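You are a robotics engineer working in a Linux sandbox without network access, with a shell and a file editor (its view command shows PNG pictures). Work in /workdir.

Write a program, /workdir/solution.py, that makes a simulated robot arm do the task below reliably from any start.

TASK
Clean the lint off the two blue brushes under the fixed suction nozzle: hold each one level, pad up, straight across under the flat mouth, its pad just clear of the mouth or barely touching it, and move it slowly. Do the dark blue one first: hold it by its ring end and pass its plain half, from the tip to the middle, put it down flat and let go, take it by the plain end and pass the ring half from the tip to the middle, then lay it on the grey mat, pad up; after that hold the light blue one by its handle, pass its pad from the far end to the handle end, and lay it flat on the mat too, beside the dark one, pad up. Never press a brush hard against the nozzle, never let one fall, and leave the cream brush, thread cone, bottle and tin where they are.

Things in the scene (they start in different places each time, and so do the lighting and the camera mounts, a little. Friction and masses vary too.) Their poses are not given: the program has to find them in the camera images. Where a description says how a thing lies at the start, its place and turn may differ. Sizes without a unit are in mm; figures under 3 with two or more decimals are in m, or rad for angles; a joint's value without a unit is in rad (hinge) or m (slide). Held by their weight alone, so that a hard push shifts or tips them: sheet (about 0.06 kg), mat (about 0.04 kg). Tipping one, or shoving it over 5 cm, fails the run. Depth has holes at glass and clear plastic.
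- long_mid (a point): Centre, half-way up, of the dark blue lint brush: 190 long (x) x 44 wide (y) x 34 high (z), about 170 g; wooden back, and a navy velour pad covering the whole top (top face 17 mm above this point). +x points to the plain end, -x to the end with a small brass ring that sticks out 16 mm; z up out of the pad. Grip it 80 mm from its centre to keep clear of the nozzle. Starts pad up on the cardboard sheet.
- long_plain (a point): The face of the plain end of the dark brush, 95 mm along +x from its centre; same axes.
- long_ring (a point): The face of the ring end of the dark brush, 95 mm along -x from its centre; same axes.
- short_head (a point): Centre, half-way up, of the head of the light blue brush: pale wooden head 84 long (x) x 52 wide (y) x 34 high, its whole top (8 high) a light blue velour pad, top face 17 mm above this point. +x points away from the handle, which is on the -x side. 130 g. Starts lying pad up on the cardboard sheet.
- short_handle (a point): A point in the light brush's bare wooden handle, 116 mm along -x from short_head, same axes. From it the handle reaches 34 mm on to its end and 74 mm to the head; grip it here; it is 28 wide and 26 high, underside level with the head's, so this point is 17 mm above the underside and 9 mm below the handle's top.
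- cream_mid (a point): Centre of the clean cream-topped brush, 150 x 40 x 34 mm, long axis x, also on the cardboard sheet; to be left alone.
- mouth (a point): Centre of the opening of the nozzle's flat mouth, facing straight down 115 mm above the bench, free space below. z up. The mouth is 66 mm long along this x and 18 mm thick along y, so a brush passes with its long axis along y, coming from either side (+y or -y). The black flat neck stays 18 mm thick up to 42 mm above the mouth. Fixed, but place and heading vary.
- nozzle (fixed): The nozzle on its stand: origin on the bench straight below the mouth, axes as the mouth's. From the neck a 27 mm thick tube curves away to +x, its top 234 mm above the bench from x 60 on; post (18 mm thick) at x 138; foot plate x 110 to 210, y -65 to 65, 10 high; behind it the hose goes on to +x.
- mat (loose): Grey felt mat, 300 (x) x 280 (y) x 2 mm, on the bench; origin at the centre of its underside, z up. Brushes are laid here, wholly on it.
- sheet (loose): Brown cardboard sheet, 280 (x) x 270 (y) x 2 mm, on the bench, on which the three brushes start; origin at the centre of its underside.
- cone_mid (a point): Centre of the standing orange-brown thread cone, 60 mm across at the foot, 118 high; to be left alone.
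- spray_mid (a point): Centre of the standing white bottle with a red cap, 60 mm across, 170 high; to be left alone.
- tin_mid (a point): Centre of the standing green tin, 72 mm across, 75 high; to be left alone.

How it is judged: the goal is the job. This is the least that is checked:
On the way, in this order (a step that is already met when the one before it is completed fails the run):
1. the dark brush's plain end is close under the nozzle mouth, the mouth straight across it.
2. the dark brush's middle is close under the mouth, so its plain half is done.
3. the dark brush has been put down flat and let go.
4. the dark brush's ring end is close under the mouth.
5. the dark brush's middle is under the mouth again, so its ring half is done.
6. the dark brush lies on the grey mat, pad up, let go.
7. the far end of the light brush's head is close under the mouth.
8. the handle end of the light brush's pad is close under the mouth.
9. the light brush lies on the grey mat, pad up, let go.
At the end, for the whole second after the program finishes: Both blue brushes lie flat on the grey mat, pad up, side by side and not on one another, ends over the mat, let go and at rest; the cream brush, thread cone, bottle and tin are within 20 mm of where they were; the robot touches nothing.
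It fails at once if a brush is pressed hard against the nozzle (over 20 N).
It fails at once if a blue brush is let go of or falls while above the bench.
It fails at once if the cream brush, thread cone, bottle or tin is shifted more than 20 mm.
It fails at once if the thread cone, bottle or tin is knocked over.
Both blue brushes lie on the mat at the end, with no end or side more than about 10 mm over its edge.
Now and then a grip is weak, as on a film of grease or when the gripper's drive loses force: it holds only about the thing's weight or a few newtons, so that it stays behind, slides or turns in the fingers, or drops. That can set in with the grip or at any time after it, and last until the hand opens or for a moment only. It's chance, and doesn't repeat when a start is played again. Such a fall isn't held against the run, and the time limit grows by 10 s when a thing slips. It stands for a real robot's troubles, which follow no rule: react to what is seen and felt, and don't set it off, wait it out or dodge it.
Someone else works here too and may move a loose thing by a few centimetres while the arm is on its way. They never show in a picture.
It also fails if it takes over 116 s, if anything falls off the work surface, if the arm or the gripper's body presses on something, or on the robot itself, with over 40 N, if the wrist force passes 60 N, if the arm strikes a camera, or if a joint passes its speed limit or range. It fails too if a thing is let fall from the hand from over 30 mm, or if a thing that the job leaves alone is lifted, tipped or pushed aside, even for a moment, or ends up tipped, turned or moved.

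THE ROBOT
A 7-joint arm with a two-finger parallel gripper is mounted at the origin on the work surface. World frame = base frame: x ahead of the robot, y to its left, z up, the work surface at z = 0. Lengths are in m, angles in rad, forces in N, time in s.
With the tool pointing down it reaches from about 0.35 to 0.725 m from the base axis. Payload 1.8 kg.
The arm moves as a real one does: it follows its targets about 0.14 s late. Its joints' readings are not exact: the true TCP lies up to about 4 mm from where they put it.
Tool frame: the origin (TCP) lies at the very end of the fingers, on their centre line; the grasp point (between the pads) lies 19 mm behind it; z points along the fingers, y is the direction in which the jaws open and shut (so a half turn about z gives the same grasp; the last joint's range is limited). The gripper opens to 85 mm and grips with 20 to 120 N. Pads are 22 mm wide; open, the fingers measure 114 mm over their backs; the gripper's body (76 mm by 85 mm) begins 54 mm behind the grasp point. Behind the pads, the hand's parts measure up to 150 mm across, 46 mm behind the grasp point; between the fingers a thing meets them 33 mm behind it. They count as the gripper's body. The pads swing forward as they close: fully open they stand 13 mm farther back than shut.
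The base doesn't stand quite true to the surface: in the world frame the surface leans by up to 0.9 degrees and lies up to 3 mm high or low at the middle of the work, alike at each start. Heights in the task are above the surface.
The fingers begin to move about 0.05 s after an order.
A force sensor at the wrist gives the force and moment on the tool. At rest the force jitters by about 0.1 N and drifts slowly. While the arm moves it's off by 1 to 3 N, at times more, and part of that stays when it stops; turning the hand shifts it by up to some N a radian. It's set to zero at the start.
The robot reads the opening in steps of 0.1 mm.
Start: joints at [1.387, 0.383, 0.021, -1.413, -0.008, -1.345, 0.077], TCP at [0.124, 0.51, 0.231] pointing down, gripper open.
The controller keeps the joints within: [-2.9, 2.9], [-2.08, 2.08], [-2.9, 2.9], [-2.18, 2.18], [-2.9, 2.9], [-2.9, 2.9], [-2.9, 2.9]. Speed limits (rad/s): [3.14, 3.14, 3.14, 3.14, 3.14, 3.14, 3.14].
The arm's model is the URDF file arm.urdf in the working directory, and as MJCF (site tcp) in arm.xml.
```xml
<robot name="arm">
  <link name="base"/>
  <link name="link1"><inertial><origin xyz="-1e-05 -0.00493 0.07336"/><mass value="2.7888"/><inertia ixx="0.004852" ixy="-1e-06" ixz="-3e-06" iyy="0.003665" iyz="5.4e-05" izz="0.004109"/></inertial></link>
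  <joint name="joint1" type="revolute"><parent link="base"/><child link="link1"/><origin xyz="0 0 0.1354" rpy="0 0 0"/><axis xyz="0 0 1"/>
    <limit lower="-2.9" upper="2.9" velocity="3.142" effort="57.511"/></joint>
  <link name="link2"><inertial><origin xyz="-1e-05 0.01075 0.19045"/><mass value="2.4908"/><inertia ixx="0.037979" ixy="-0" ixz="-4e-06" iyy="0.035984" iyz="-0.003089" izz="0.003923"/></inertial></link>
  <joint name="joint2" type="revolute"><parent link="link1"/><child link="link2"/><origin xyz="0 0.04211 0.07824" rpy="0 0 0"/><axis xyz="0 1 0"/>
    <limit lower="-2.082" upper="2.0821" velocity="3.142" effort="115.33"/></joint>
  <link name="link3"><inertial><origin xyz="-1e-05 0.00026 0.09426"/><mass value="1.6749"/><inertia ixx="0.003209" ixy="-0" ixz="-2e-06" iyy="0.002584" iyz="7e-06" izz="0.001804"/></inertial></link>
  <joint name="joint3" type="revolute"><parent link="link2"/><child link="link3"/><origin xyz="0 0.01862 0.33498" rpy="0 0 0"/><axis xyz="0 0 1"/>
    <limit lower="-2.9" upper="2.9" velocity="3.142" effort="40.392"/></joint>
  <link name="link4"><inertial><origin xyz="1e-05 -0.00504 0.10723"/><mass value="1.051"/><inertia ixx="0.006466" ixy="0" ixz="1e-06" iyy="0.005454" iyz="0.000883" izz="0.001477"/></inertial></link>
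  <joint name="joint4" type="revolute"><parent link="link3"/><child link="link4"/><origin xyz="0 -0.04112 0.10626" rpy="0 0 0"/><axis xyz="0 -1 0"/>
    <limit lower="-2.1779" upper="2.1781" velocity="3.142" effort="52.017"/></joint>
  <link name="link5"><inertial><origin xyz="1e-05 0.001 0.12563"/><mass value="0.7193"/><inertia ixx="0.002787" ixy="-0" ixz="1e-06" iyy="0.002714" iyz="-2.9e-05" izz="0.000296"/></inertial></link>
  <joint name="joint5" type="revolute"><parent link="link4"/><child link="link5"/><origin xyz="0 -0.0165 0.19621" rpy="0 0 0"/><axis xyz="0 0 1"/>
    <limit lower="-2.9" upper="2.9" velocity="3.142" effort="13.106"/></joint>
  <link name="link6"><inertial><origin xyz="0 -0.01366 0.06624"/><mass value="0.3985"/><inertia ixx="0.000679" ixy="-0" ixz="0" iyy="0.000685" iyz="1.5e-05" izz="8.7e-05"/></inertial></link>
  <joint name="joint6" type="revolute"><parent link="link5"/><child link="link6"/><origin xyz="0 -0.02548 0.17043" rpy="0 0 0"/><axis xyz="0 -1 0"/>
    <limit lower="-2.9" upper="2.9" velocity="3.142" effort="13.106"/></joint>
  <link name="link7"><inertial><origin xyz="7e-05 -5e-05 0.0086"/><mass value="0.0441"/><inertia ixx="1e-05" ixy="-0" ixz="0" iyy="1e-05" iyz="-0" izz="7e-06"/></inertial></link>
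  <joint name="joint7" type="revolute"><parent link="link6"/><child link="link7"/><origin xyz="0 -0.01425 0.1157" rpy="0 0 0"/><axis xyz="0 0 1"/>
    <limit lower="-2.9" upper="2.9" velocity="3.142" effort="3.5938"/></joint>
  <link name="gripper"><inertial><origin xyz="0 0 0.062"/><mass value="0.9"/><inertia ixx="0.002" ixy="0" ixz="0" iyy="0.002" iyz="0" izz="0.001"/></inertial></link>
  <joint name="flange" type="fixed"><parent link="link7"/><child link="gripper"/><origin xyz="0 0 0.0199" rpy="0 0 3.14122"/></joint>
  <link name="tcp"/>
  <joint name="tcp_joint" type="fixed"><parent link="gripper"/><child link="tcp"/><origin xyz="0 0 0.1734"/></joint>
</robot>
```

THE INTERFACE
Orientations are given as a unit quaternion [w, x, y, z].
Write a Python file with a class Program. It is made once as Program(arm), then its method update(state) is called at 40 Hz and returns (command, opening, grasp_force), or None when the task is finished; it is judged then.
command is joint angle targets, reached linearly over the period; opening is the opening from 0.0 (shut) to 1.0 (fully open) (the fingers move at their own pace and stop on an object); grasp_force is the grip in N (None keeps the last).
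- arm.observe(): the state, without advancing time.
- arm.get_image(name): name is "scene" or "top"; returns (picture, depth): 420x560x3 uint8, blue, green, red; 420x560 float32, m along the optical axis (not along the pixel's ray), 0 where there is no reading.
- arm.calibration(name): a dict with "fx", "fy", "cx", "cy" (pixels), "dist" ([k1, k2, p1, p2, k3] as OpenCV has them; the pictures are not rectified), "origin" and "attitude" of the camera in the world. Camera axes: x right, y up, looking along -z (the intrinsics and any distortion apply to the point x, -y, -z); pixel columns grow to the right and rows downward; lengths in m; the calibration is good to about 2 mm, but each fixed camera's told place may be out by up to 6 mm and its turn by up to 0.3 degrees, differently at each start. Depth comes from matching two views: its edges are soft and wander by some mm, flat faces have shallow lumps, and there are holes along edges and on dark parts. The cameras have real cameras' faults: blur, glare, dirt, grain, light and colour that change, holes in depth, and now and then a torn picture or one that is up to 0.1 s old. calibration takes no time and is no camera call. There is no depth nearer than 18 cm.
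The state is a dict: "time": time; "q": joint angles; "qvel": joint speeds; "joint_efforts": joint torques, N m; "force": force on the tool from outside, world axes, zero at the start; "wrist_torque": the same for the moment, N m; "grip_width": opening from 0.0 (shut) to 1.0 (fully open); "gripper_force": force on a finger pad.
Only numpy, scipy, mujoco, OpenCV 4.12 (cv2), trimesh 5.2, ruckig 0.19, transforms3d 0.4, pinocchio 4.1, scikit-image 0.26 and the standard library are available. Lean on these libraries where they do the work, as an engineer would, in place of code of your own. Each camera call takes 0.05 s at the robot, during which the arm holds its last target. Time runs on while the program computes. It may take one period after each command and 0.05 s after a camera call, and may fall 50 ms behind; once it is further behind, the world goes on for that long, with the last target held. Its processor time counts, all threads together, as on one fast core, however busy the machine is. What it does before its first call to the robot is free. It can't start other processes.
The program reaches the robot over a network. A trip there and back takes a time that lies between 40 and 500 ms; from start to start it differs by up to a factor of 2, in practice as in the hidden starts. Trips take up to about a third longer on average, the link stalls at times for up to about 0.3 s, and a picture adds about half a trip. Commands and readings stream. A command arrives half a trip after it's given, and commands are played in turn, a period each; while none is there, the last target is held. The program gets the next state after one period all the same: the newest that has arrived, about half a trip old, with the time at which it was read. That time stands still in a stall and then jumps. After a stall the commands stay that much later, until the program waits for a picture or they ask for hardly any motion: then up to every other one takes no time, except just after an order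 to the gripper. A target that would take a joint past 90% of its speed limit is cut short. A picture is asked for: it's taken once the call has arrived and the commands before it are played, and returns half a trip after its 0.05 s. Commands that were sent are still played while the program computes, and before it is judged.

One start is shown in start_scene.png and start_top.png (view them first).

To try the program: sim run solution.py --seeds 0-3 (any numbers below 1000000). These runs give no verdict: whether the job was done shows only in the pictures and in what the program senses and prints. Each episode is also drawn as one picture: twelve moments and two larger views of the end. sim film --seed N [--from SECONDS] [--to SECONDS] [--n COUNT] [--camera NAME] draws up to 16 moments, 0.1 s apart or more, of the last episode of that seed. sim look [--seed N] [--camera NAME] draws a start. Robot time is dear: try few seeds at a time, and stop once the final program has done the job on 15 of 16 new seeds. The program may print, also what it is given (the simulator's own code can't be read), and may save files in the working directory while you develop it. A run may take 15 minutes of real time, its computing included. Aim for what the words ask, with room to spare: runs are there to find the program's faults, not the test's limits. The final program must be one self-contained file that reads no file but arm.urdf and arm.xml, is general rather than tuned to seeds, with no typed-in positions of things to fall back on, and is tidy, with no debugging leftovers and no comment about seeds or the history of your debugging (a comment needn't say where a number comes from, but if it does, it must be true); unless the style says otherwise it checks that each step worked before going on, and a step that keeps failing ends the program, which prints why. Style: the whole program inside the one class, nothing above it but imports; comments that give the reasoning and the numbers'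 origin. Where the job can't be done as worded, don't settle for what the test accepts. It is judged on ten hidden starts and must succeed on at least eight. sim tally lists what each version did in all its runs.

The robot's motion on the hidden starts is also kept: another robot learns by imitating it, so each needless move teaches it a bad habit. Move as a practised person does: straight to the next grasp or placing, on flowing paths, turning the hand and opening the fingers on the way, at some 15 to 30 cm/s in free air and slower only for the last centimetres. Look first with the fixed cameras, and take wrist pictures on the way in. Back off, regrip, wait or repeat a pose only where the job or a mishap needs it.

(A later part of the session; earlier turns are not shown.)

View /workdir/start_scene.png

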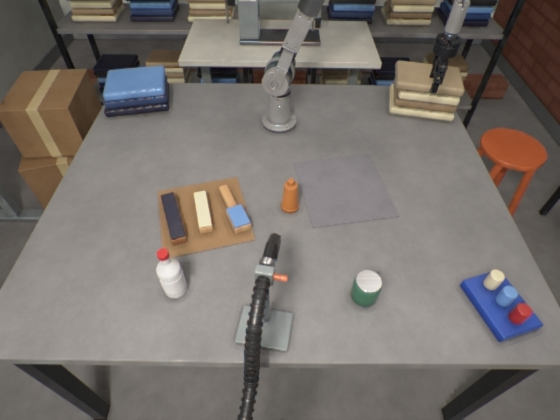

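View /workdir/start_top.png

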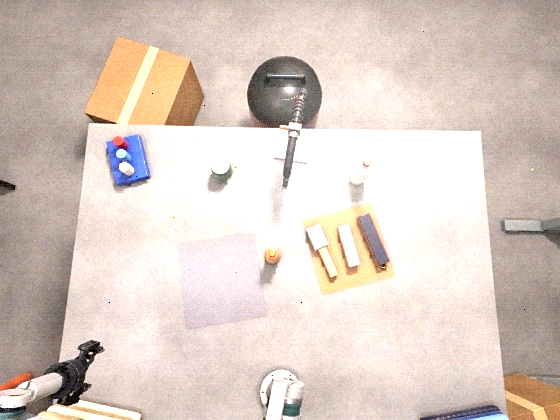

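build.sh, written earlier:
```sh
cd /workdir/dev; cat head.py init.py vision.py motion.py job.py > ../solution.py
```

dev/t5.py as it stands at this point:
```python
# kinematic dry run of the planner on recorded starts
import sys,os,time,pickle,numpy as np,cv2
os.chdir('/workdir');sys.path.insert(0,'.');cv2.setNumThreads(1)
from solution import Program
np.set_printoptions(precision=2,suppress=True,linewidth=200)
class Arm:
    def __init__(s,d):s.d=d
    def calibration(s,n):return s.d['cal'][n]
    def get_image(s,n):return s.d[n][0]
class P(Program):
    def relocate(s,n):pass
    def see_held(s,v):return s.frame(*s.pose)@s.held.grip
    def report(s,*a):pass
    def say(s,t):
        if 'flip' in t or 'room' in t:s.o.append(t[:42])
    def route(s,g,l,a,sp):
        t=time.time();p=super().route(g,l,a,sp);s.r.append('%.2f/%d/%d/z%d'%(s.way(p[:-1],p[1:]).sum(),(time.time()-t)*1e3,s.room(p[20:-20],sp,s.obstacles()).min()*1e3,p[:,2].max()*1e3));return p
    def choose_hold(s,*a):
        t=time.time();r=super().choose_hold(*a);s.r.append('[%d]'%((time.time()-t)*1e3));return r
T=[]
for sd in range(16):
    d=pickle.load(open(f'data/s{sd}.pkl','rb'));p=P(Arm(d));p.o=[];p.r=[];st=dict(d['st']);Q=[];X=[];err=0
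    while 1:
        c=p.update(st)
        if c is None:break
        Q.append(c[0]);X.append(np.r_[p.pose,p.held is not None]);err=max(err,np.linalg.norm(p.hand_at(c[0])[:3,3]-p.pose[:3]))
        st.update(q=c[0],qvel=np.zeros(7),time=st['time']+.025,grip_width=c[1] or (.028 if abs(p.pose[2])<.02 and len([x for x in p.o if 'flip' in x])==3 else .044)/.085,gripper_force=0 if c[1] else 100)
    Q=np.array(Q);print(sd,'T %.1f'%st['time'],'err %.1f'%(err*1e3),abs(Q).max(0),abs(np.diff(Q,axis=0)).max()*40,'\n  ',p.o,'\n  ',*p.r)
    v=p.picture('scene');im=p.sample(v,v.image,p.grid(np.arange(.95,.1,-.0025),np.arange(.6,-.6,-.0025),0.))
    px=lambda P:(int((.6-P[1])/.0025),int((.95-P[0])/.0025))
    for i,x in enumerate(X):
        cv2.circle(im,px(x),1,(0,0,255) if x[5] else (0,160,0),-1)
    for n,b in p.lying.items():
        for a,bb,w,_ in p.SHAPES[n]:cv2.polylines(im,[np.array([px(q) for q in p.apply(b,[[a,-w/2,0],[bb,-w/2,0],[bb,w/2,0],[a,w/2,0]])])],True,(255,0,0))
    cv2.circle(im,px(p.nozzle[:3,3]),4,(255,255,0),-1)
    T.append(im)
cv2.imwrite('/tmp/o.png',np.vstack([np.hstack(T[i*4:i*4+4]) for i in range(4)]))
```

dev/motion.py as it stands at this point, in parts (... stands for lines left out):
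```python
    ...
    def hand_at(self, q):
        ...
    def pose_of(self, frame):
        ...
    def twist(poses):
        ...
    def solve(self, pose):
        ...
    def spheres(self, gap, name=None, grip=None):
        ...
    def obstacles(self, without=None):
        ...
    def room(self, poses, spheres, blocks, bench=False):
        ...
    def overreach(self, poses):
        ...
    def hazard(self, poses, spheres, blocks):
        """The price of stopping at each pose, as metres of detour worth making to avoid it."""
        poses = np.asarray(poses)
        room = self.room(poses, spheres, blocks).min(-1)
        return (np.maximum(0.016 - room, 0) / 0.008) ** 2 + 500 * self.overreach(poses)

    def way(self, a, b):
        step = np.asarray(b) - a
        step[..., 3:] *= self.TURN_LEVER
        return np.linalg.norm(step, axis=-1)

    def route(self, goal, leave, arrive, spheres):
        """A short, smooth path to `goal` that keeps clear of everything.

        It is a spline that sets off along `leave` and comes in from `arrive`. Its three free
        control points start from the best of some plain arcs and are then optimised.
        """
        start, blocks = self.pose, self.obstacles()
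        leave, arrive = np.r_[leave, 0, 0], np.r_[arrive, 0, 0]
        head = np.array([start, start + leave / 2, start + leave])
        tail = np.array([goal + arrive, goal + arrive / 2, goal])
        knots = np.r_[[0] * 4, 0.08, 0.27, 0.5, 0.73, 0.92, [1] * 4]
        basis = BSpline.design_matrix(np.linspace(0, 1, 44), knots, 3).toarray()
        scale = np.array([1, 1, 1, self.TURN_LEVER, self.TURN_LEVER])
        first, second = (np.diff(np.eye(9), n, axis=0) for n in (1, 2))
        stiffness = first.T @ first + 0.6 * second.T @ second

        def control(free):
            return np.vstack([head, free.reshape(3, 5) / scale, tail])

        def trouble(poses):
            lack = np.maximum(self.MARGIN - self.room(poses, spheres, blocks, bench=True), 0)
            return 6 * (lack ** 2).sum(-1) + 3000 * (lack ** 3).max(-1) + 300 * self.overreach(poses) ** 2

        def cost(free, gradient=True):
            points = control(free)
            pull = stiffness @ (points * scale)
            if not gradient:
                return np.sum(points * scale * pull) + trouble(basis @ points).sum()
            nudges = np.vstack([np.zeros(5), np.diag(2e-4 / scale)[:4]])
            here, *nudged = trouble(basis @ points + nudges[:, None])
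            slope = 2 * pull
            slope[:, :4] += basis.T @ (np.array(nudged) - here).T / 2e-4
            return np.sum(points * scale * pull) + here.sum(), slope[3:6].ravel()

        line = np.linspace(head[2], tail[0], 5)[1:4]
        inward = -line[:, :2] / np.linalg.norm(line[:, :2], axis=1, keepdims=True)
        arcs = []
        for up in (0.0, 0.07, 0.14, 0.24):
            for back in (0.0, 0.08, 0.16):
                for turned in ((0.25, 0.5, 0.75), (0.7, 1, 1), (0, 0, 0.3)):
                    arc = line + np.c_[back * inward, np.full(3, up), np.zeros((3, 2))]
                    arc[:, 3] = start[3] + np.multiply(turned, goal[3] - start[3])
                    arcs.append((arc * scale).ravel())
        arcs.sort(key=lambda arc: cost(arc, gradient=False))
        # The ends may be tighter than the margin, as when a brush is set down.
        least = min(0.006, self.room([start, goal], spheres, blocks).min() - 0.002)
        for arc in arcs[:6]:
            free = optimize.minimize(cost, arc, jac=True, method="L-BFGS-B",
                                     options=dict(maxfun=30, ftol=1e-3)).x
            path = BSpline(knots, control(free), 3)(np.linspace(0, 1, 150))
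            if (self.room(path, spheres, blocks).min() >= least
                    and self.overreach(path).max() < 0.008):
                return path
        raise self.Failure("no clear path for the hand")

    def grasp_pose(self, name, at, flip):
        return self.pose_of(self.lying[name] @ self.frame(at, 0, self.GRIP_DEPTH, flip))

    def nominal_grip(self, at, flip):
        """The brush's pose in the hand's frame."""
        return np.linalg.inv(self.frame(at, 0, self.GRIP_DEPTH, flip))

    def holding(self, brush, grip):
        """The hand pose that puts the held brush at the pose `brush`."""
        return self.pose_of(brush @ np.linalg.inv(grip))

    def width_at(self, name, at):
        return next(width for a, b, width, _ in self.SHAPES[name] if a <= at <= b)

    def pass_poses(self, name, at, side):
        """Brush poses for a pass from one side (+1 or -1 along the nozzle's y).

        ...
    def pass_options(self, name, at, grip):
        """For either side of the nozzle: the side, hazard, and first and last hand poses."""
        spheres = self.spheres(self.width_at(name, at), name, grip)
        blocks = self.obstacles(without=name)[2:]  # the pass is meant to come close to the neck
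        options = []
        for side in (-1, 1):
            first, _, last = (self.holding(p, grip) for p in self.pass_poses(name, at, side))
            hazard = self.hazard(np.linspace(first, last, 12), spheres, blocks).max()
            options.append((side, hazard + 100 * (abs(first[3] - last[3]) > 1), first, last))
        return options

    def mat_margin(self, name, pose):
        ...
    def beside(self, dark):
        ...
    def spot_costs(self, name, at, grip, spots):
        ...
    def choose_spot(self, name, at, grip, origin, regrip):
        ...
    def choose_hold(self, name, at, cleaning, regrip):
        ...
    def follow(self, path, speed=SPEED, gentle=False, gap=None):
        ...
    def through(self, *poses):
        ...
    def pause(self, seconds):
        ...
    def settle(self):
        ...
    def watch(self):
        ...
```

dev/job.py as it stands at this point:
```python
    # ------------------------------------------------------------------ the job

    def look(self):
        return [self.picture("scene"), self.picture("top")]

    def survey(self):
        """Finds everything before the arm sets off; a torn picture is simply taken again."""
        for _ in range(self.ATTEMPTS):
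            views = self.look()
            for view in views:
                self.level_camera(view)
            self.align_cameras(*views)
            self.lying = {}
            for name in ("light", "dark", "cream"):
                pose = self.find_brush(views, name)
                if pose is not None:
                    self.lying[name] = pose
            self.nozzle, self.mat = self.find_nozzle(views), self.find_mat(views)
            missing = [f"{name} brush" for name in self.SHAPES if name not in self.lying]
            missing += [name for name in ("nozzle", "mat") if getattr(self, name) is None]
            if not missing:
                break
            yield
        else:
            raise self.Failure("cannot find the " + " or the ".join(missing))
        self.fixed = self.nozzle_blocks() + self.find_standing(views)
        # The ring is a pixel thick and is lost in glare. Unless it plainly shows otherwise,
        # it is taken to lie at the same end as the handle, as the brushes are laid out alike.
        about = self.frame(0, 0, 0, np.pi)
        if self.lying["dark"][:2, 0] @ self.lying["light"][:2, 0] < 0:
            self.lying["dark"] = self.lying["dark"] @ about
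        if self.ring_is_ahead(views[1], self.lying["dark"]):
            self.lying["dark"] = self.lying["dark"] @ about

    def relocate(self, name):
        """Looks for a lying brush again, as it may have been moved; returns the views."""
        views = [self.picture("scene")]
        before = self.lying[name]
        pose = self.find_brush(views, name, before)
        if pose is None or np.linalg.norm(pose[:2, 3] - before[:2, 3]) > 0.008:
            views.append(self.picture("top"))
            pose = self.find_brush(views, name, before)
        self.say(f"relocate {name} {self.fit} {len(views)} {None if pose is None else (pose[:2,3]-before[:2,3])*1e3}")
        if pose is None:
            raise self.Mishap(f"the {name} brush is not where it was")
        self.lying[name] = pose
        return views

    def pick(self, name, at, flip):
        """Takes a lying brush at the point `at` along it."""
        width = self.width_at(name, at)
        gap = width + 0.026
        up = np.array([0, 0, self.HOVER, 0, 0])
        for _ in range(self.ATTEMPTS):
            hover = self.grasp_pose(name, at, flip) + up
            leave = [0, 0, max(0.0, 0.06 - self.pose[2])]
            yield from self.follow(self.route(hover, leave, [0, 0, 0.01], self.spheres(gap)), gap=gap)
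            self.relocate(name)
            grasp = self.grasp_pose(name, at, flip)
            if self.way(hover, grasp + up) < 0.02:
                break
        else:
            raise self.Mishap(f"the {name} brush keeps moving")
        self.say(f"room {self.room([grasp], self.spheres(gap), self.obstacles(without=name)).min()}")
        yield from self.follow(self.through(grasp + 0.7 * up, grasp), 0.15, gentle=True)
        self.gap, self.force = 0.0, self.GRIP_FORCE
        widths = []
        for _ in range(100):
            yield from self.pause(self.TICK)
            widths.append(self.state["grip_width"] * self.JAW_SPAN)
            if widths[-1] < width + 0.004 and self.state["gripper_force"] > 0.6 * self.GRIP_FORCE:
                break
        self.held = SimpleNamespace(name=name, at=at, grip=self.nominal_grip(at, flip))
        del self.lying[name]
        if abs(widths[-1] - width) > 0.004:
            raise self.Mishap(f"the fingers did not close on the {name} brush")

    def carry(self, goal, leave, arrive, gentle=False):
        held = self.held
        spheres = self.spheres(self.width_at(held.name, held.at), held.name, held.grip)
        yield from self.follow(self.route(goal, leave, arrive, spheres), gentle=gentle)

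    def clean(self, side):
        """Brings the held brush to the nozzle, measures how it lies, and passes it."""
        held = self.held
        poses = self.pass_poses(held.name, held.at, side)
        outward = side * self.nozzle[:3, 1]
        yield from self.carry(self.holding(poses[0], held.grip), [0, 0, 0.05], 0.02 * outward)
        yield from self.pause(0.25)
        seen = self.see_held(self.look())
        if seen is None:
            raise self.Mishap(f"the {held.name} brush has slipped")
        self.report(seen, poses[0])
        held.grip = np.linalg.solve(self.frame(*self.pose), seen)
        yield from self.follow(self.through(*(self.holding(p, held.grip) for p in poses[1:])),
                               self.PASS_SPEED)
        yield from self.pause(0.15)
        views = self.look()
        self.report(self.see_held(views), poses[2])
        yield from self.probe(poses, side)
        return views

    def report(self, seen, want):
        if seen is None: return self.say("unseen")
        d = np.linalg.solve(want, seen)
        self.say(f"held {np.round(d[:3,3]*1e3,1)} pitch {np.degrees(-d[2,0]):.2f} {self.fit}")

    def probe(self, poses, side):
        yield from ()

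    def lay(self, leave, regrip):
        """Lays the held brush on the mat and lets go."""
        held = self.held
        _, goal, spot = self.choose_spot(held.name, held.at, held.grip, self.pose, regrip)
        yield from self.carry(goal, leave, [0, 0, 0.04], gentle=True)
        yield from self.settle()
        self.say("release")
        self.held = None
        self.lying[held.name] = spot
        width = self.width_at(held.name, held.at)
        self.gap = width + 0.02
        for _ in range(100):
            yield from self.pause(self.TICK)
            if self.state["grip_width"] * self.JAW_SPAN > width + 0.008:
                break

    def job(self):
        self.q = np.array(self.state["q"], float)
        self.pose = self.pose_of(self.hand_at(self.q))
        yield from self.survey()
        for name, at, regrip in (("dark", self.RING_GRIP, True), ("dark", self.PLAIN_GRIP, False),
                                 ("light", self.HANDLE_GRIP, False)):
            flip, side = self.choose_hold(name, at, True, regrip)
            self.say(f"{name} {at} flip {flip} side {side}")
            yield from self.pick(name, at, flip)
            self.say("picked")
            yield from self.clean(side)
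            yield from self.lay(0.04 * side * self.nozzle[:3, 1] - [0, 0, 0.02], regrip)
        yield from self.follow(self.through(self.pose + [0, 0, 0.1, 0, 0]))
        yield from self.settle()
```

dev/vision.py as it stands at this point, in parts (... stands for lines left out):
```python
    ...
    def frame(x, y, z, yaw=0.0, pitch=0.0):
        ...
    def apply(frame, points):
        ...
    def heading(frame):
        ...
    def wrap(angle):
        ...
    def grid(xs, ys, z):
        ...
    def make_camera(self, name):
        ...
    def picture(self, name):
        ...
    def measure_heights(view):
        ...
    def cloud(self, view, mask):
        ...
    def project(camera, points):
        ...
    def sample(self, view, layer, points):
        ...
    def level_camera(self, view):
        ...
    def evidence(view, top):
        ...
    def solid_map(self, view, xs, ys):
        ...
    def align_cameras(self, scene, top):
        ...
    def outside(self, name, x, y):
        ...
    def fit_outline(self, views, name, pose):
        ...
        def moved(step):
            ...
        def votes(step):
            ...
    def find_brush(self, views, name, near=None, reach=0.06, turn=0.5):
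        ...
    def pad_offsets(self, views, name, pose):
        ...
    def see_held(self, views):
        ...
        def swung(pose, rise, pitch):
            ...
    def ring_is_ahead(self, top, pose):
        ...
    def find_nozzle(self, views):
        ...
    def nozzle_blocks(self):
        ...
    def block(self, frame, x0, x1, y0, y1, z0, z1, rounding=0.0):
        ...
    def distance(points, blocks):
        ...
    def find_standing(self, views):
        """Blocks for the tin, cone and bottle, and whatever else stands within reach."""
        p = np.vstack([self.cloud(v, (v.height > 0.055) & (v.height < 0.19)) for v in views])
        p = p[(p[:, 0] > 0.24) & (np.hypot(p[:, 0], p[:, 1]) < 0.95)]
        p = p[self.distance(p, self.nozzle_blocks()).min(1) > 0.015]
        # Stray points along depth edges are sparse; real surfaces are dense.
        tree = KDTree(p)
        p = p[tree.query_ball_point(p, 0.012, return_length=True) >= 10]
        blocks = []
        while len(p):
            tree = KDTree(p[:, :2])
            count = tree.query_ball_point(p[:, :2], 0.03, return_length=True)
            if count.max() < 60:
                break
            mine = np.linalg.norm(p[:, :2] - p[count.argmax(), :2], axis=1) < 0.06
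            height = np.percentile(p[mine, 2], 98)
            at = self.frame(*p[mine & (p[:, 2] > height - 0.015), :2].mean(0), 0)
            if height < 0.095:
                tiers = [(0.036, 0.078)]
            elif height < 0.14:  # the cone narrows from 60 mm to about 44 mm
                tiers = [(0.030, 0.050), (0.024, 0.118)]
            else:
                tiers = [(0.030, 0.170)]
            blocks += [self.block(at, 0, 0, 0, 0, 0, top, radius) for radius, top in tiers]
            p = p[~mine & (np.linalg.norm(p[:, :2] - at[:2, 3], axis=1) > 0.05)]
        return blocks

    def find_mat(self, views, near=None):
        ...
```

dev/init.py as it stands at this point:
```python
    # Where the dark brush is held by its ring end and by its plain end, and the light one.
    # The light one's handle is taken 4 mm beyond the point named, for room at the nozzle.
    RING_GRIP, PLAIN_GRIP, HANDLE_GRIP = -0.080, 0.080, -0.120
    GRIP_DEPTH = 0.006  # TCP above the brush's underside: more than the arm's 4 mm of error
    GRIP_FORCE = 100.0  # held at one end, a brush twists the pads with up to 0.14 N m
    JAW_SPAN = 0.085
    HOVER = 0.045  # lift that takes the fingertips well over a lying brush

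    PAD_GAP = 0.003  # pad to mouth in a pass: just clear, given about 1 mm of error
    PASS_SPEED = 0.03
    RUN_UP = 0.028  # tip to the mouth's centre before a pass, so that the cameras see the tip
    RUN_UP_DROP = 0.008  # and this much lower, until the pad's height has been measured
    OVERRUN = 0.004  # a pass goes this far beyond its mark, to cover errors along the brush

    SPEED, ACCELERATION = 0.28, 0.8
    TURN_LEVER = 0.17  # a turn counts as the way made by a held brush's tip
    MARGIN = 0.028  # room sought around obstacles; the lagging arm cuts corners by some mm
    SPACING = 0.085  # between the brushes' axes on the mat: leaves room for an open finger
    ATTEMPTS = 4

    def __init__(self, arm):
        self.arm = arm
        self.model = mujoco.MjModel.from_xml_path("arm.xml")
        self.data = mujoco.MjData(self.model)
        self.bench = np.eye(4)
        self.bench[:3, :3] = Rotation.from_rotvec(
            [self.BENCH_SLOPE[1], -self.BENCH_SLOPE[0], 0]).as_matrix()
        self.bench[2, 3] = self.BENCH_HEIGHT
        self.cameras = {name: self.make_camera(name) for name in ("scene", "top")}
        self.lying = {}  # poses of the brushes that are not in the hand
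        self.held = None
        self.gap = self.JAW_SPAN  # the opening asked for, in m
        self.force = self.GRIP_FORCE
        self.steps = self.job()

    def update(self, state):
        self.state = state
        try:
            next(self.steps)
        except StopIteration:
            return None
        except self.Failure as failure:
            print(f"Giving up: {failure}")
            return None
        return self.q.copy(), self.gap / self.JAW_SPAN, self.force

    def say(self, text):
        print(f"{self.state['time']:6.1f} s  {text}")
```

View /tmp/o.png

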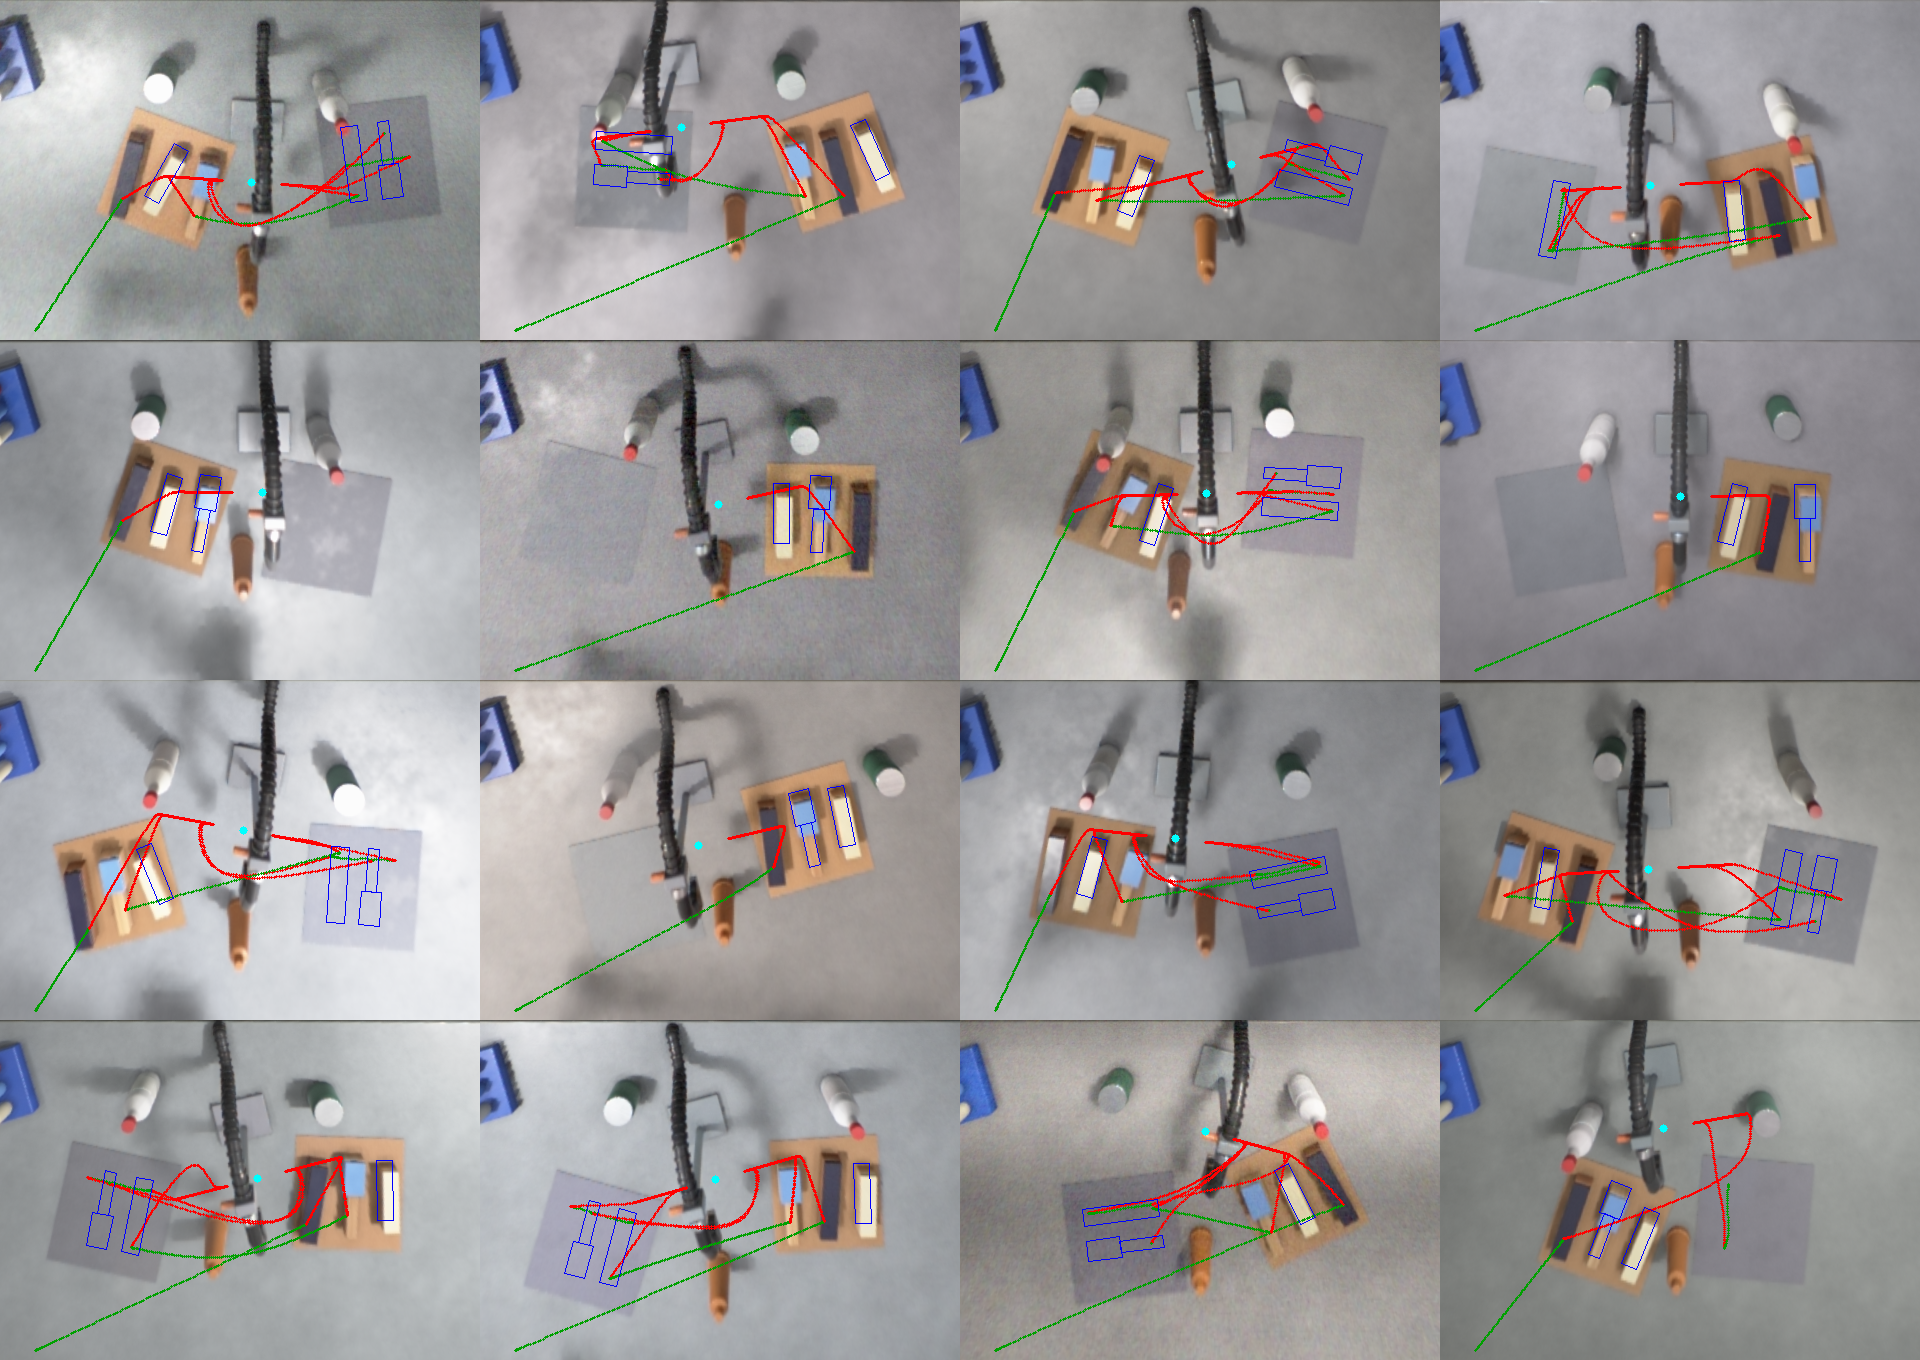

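```bash
cd /workdir/dev; python - <<'E'
s=open('motion.py').read()
a=s.index("    def route(");b=s.index("    def grasp_pose")
s=s[:a]+'''    def route(self, goal, leave, arrive, spheres):
        """A short, smooth path to `goal` that keeps clear of everything.

        It is a spline that sets off along `leave` and comes in from `arrive`. Its four free
        control points start from the best of some plain arcs and are then optimised.
        """
        start, blocks = self.pose, self.obstacles()
        leave, arrive = np.r_[leave, 0, 0], np.r_[arrive, 0, 0]
        head = np.array([start, start + leave / 2, start + leave])
        tail = np.array([goal + arrive, goal + arrive / 2, goal])
        knots = np.r_[[0] * 4, 0.07, 0.22, 0.4, 0.6, 0.78, 0.93, [1] * 4]
        basis = BSpline.design_matrix(np.linspace(0, 1, 44), knots, 3).toarray()
        scale = np.array([1, 1, 1, self.TURN_LEVER, self.TURN_LEVER])
        first, second = (np.diff(np.eye(10), n, axis=0) for n in (1, 2))
        stiffness = first.T @ first + 0.6 * second.T @ second

        def control(free):
            return np.vstack([head, free.reshape(4, 5) / scale, tail])

        def trouble(poses):
            lack = np.maximum(self.MARGIN - self.room(poses, spheres, blocks, bench=True), 0)
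            return (4 * (lack ** 2).sum(-1) + 4000 * lack.max(-1) ** 3
                    + 300 * self.overreach(poses) ** 2)

        def cost(free, gradient=True):
            points = control(free)
            pull = stiffness @ (points * scale)
            if not gradient:
                return np.sum(points * scale * pull) + trouble(basis[::2] @ points).sum()
            nudges = np.vstack([np.zeros(5), np.diag(2e-4 / scale)[:4]])
            here, *nudged = trouble(basis @ points + nudges[:, None])
            slope = 2 * pull
            slope[:, :4] += basis.T @ (np.array(nudged) - here).T / 2e-4
            slope[:, 4] = 0
            return np.sum(points * scale * pull) + here.sum(), slope[3:7].ravel()

        arcs = []
        for further, up, back, turned in itertools.product(
                (0, 3) if leave[:2].any() else (0,), (0.0, 0.08, 0.15, 0.25), (0.0, 0.09, 0.18),
                ((0.2, 0.4, 0.6, 0.8), (0.5, 1, 1, 1), (0, 0, 0, 0.5))):
            out = head[2] + further * leave * [1, 1, 0, 0, 0]
            arc = np.linspace(out, tail[0], 5)[:4] if further else np.linspace(out, tail[0], 6)[1:5]
            bulge = np.array([0.5 if further else 0.8, 1, 1, 0.8])
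            arc[:, 2] += up * bulge
            arc[:, :2] *= 1 - (back * bulge / np.linalg.norm(arc[:, :2], axis=1))[:, None]
            arc[:, 3] = start[3] + np.multiply(turned, goal[3] - start[3])
            arcs.append((arc * scale).ravel())
        arcs.sort(key=lambda arc: cost(arc, gradient=False))
        ends = self.room([start, goal], spheres, blocks).min(1)
        found = []
        for arc in arcs[:8]:
            free = optimize.minimize(cost, arc, jac=True, method="L-BFGS-B",
                                     options=dict(maxfun=40, ftol=2e-4)).x
            path = BSpline(knots, control(free), 3)(np.linspace(0, 1, 150))
            # The path's ends may be tight, as under the mouth; from there the room must grow.
            wanted = np.minimum(0.014, np.minimum(ends[0] + 0.1 * self.way(start, path),
                                                  ends[1] + 0.1 * self.way(goal, path)) - 0.002)
            lack = np.max(wanted - self.room(path, spheres, blocks).min(1))
            found.append((max(lack, self.overreach(path).max() - 0.008), len(found), path))
            if found[-1][0] <= 0:
                break
        lack, _, path = min(found)
        if lack > 0.008:
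            raise self.Failure("no clear path for the hand")
        return path

'''+s[b:]
s=s.replace('''            options.append((side, hazard + 100 * (abs(first[3] - last[3]) > 1), first, last))
''','''            hazard += 100 * (abs(first[3] - last[3]) > 1)  # the last joint would have to unwind
            if side * (self.mat[:2, 3] - self.nozzle[:2, 3]) @ self.nozzle[:2, 1] < 0:
                hazard += 0.2  # to reach the mat, the brush must back out and go round
            options.append((side, hazard, first, last))
''').replace("np.maximum(0.016 - room, 0) / 0.008","np.maximum(0.018 - room, 0) / 0.008")
open('motion.py','w').write(s)
s=open('job.py').read()
s=s.replace("        outward = side * self.nozzle[:3, 1]\n","").replace("[0, 0, 0.05], 0.02 * outward)","[0, 0, 0.05], [0, 0, 0])").replace("0.04 * side * self.nozzle[:3, 1] - [0, 0, 0.02]","0.03 * side * self.nozzle[:3, 1] - [0, 0, 0.018]")
s=s.replace('''self.say(f"{name} {at} flip {flip} side {side}")''','''self.say(f"{name} flip {flip:.0f} side {side} {np.round([o[1] for o in self.pass_options(name, at, self.nominal_grip(at, flip))],1)}")''')
open('job.py','w').write(s)
s=open('vision.py').read()
s=s.replace("blocks += [self.block(at, 0, 0, 0, 0, 0, top, radius) for radius, top in tiers]","# These must not even be touched, and their places are good to about 4 mm.\n            blocks += [self.block(at, 0, 0, 0, 0, 0, top + 0.002, radius + 0.004)\n                       for radius, top in tiers]").replace("(0.036, 0.078)","(0.036, 0.075)")
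open('vision.py','w').write(s)
E
sed -i '1i import itertools' head.py; sed -i 's/RUN_UP_DROP = 0.008/RUN_UP_DROP = 0.005/' init.py; sed -i "s/if 'flip' in t or 'room' in t/if 'flip' in t/" t5.py; sh build.sh; OMP_NUM_THREADS=1 python t5.py
```

View /tmp/o.png

```text
0 T 37.4 err 0.0 [1.4  0.95 0.03 2.04 0.04 1.34 2.29] 1.6664056744772493 
   ['dark flip 3 side 1 [0.  0.2]', 'dark flip 3 side -1 [0.  0.2]', 'light flip 0 side -1 [0.  0.2]'] 
   [34] 0.51/21/40/z236 0.32/44/28/z79 0.57/100/19/z146 [101] 0.22/24/32/z75 0.27/45/34/z79 0.36/46/24/z83 [5] 0.49/28/35/z109 0.63/57/23/z166 0.43/54/24/z83
1 T 37.5 err 0.0 [1.4  0.87 0.03 2.15 0.03 1.34 1.79] 1.0886518343078588 
   ['dark flip 0 side -1 [0.2 0. ]', 'dark flip 0 side 1 [0.2 0. ]', 'light flip 0 side -1 [0.2 0. ]'] 
   [33] 0.93/32/41/z236 0.42/46/26/z79 0.32/60/24/z84 [93] 0.22/18/29/z70 0.17/41/29/z79 0.19/48/28/z84 [6] 0.67/37/23/z152 0.38/29/29/z79 0.32/68/19/z84
2 T 37.4 err 0.0 [1.4  0.82 0.03 1.85 0.04 1.34 2.19] 1.3013804663225592 
   ['dark flip 3 side 1 [0.  0.2]', 'dark flip 3 side -1 [0.  0.2]', 'light flip 0 side 1 [0.  0.2]'] 
   [57] 0.49/32/41/z236 0.34/83/25/z80 0.52/556/21/z154 [84] 0.22/22/30/z68 0.23/53/32/z79 0.30/67/29/z83 [8] 0.75/26/24/z141 0.30/39/26/z79 0.55/121/21/z152
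Giving up: no clear path for the hand
3 T 37.6 err 0.0 [1.4  0.67 0.03 2.15 0.04 1.34 2.2 ] 1.6097263808022944 
   ['dark flip 0 side 1 [5.1 4.1]', 'dark flip 0 side 1 [5.1 4.1]', 'light flip 0 side -1 [6.6 6.4]'] 
   [28] 0.85/32/46/z236 0.76/82/22/z159 0.41/81/22/z84 [129] 0.22/16/30/z68 0.37/42/30/z79 0.41/53/21/z84 [5] 0.88/21/24/z139 0.47/50/32/z79
4 T 37.4 err 0.0 [1.4  0.78 0.03 1.93 0.03 1.34 2.17] 1.517177007572284 
   ['dark flip 3 side 1 [0.  0.2]', 'dark flip 3 side -1 [0.  0.2]', 'light flip 0 side -1 [0.  0.2]'] 
   [62] 0.54/38/41/z236 0.31/73/26/z79 0.58/714/-2/z226 [119] 0.22/16/30/z68 0.15/39/31/z79 0.24/64/29/z83 [9] 0.62/54/27/z147 0.68/941/23/z163 0.26/52/19/z83
Giving up: no clear path for the hand
5 T 11.7 err 0.0 [1.4  0.68 0.03 2.15 0.03 1.34 2.04] 1.1265231425657696 
   ['dark flip 0 side -1 [0.2 0. ]'] 
   [32] 0.95/49/45/z236 0.42/68/25/z79
6 T 36.6 err 0.0 [1.4  0.85 0.03 1.9  0.03 1.34 2.31] 1.3719330409641728 
   ['dark flip 3 side 1 [0.  0.2]', 'dark flip 3 side -1 [0.  0.2]', 'light flip 3 side 1 [0.  0.2]'] 
   [37] 0.53/20/41/z236 0.27/51/27/z79 0.51/151/20/z146 [105] 0.22/18/30/z68 0.18/47/33/z79 0.29/42/24/z83 [8] 0.67/40/24/z126 0.25/42/28/z79 0.53/112/16/z96
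7 T 40.5 err 0.0 [1.4  0.87 0.03 2.15 0.04 1.34 1.99] 1.6875780368791222 
   ['dark flip 0 side -1 [0.2 0. ]', 'dark flip 0 side 1 [0.2 0. ]', 'light flip 0 side 1 [0.2 0. ]'] 
   [35] 0.84/50/43/z236 0.38/50/27/z79 0.70/427/20/z168 [105] 0.22/16/30/z68 0.25/50/34/z79 0.37/73/25/z84 [7] 0.67/42/25/z139 0.74/89/21/z161 0.48/70/24/z83
8 T 37.9 err 0.0 [1.4  0.81 0.03 1.9  0.04 1.34 2.14] 1.718755124330516 
   ['dark flip 0 side 1 [0.  0.2]', 'dark flip 0 side -1 [0.  0.2]', 'light flip 0 side -1 [0.  0.2]'] 
   [30] 0.37/18/39/z236 0.51/52/25/z79 0.52/107/24/z130 [94] 0.22/17/30/z68 0.24/37/34/z79 0.40/63/26/z83 [6] 0.62/22/33/z107 0.61/50/22/z81 0.46/59/24/z83
Giving up: no clear path for the hand
9 T 10.9 err 0.0 [1.4  0.65 0.03 1.95 0.03 1.34 1.97] 1.5547629207929603 
   ['dark flip 0 side -1 [0.2 0. ]'] 
   [39] 0.83/34/20/z236 0.35/31/25/z79
10 T 37.1 err 0.0 [1.4  0.72 0.03 1.99 0.04 1.34 2.34] 1.5958179487693558 
   ['dark flip 0 side 1 [0.  0.2]', 'dark flip 0 side -1 [0.  0.2]', 'light flip 0 side -1 [0.  0.2]'] 
   [53] 0.45/29/40/z236 0.37/69/27/z79 0.54/121/20/z158 [88] 0.22/13/30/z68 0.23/33/34/z79 0.35/90/22/z84 [9] 0.63/38/24/z156 0.51/62/15/z79 0.39/69/26/z83
11 T 39.4 err 0.0 [1.4  0.75 0.03 2.04 0.04 1.34 2.13] 1.4283119074021755 
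   ['dark flip 3 side 1 [0.  0.2]', 'dark flip 3 side -1 [0.  0.2]', 'light flip 0 side 1 [0.  0.2]'] 
   [34] 0.46/18/39/z236 0.29/38/25/z79 0.69/222/23/z159 [120] 0.22/22/30/z68 0.35/57/36/z79 0.49/82/24/z84 [10] 0.78/30/24/z148 0.32/41/26/z79 0.75/106/19/z166
12 T 42.7 err 0.0 [1.4  0.76 0.03 2.15 0.04 1.34 2.74] 1.6814857822667895 
   ['dark flip 0 side -1 [0.2 1.1]', 'dark flip 0 side -1 [0.2 1.1]', 'light flip 3 side -1 [0.2 0.7]'] 
   [47] 0.81/27/38/z236 0.43/69/24/z79 0.79/135/24/z93 [146] 0.22/28/30/z68 0.70/135/21/z156 0.66/146/22/z162 [7] 0.64/45/25/z146 0.39/38/26/z79 0.66/93/24/z95
13 T 39.5 err 0.0 [1.4  0.77 0.03 2.1  0.04 1.34 2.07] 1.3517171242345283 
   ['dark flip 0 side -1 [0.2 0. ]', 'dark flip 0 side 1 [0.2 0. ]', 'light flip 0 side 1 [0.2 0. ]'] 
   [30] 0.90/24/23/z236 0.42/47/28/z79 0.52/91/21/z100 [94] 0.22/20/32/z73 0.25/41/33/z79 0.40/53/29/z83 [6] 0.76/29/24/z154 0.49/47/23/z79 0.44/65/24/z84
14 T 39.1 err 0.0 [1.4  0.81 0.03 2.12 0.04 1.34 2.45] 1.5942445228960311 
   ['dark flip 0 side -1 [0.2 1.1]', 'dark flip 0 side -1 [0.2 1. ]', 'light flip 3 side -1 [0.2 0. ]'] 
   [45] 0.98/26/31/z236 0.29/42/30/z85 0.69/167/21/z84 [122] 0.22/20/30/z68 0.44/92/22/z79 0.37/114/24/z83 [8] 0.48/50/25/z147 0.30/36/27/z79 0.43/98/24/z84
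15 T 39.7 err 0.0 [1.4  0.97 0.03 2.12 0.04 1.36 1.91] 1.59936009643181 
   ['dark flip 0 side -1 [ 9.  33.4]', 'dark flip 0 side -1 [ 8.1 33.4]', 'light flip 0 side -1 [ 7.6 29. ]'] 
   [35] 0.49/20/39/z236 0.72/65/15/z83 0.51/52/27/z83 [100] 0.23/27/25/z85 0.48/104/35/z165 0.37/65/26/z84 [6] 0.47/31/25/z139 0.66/73/21/z79 0.54/94/26/z83
```

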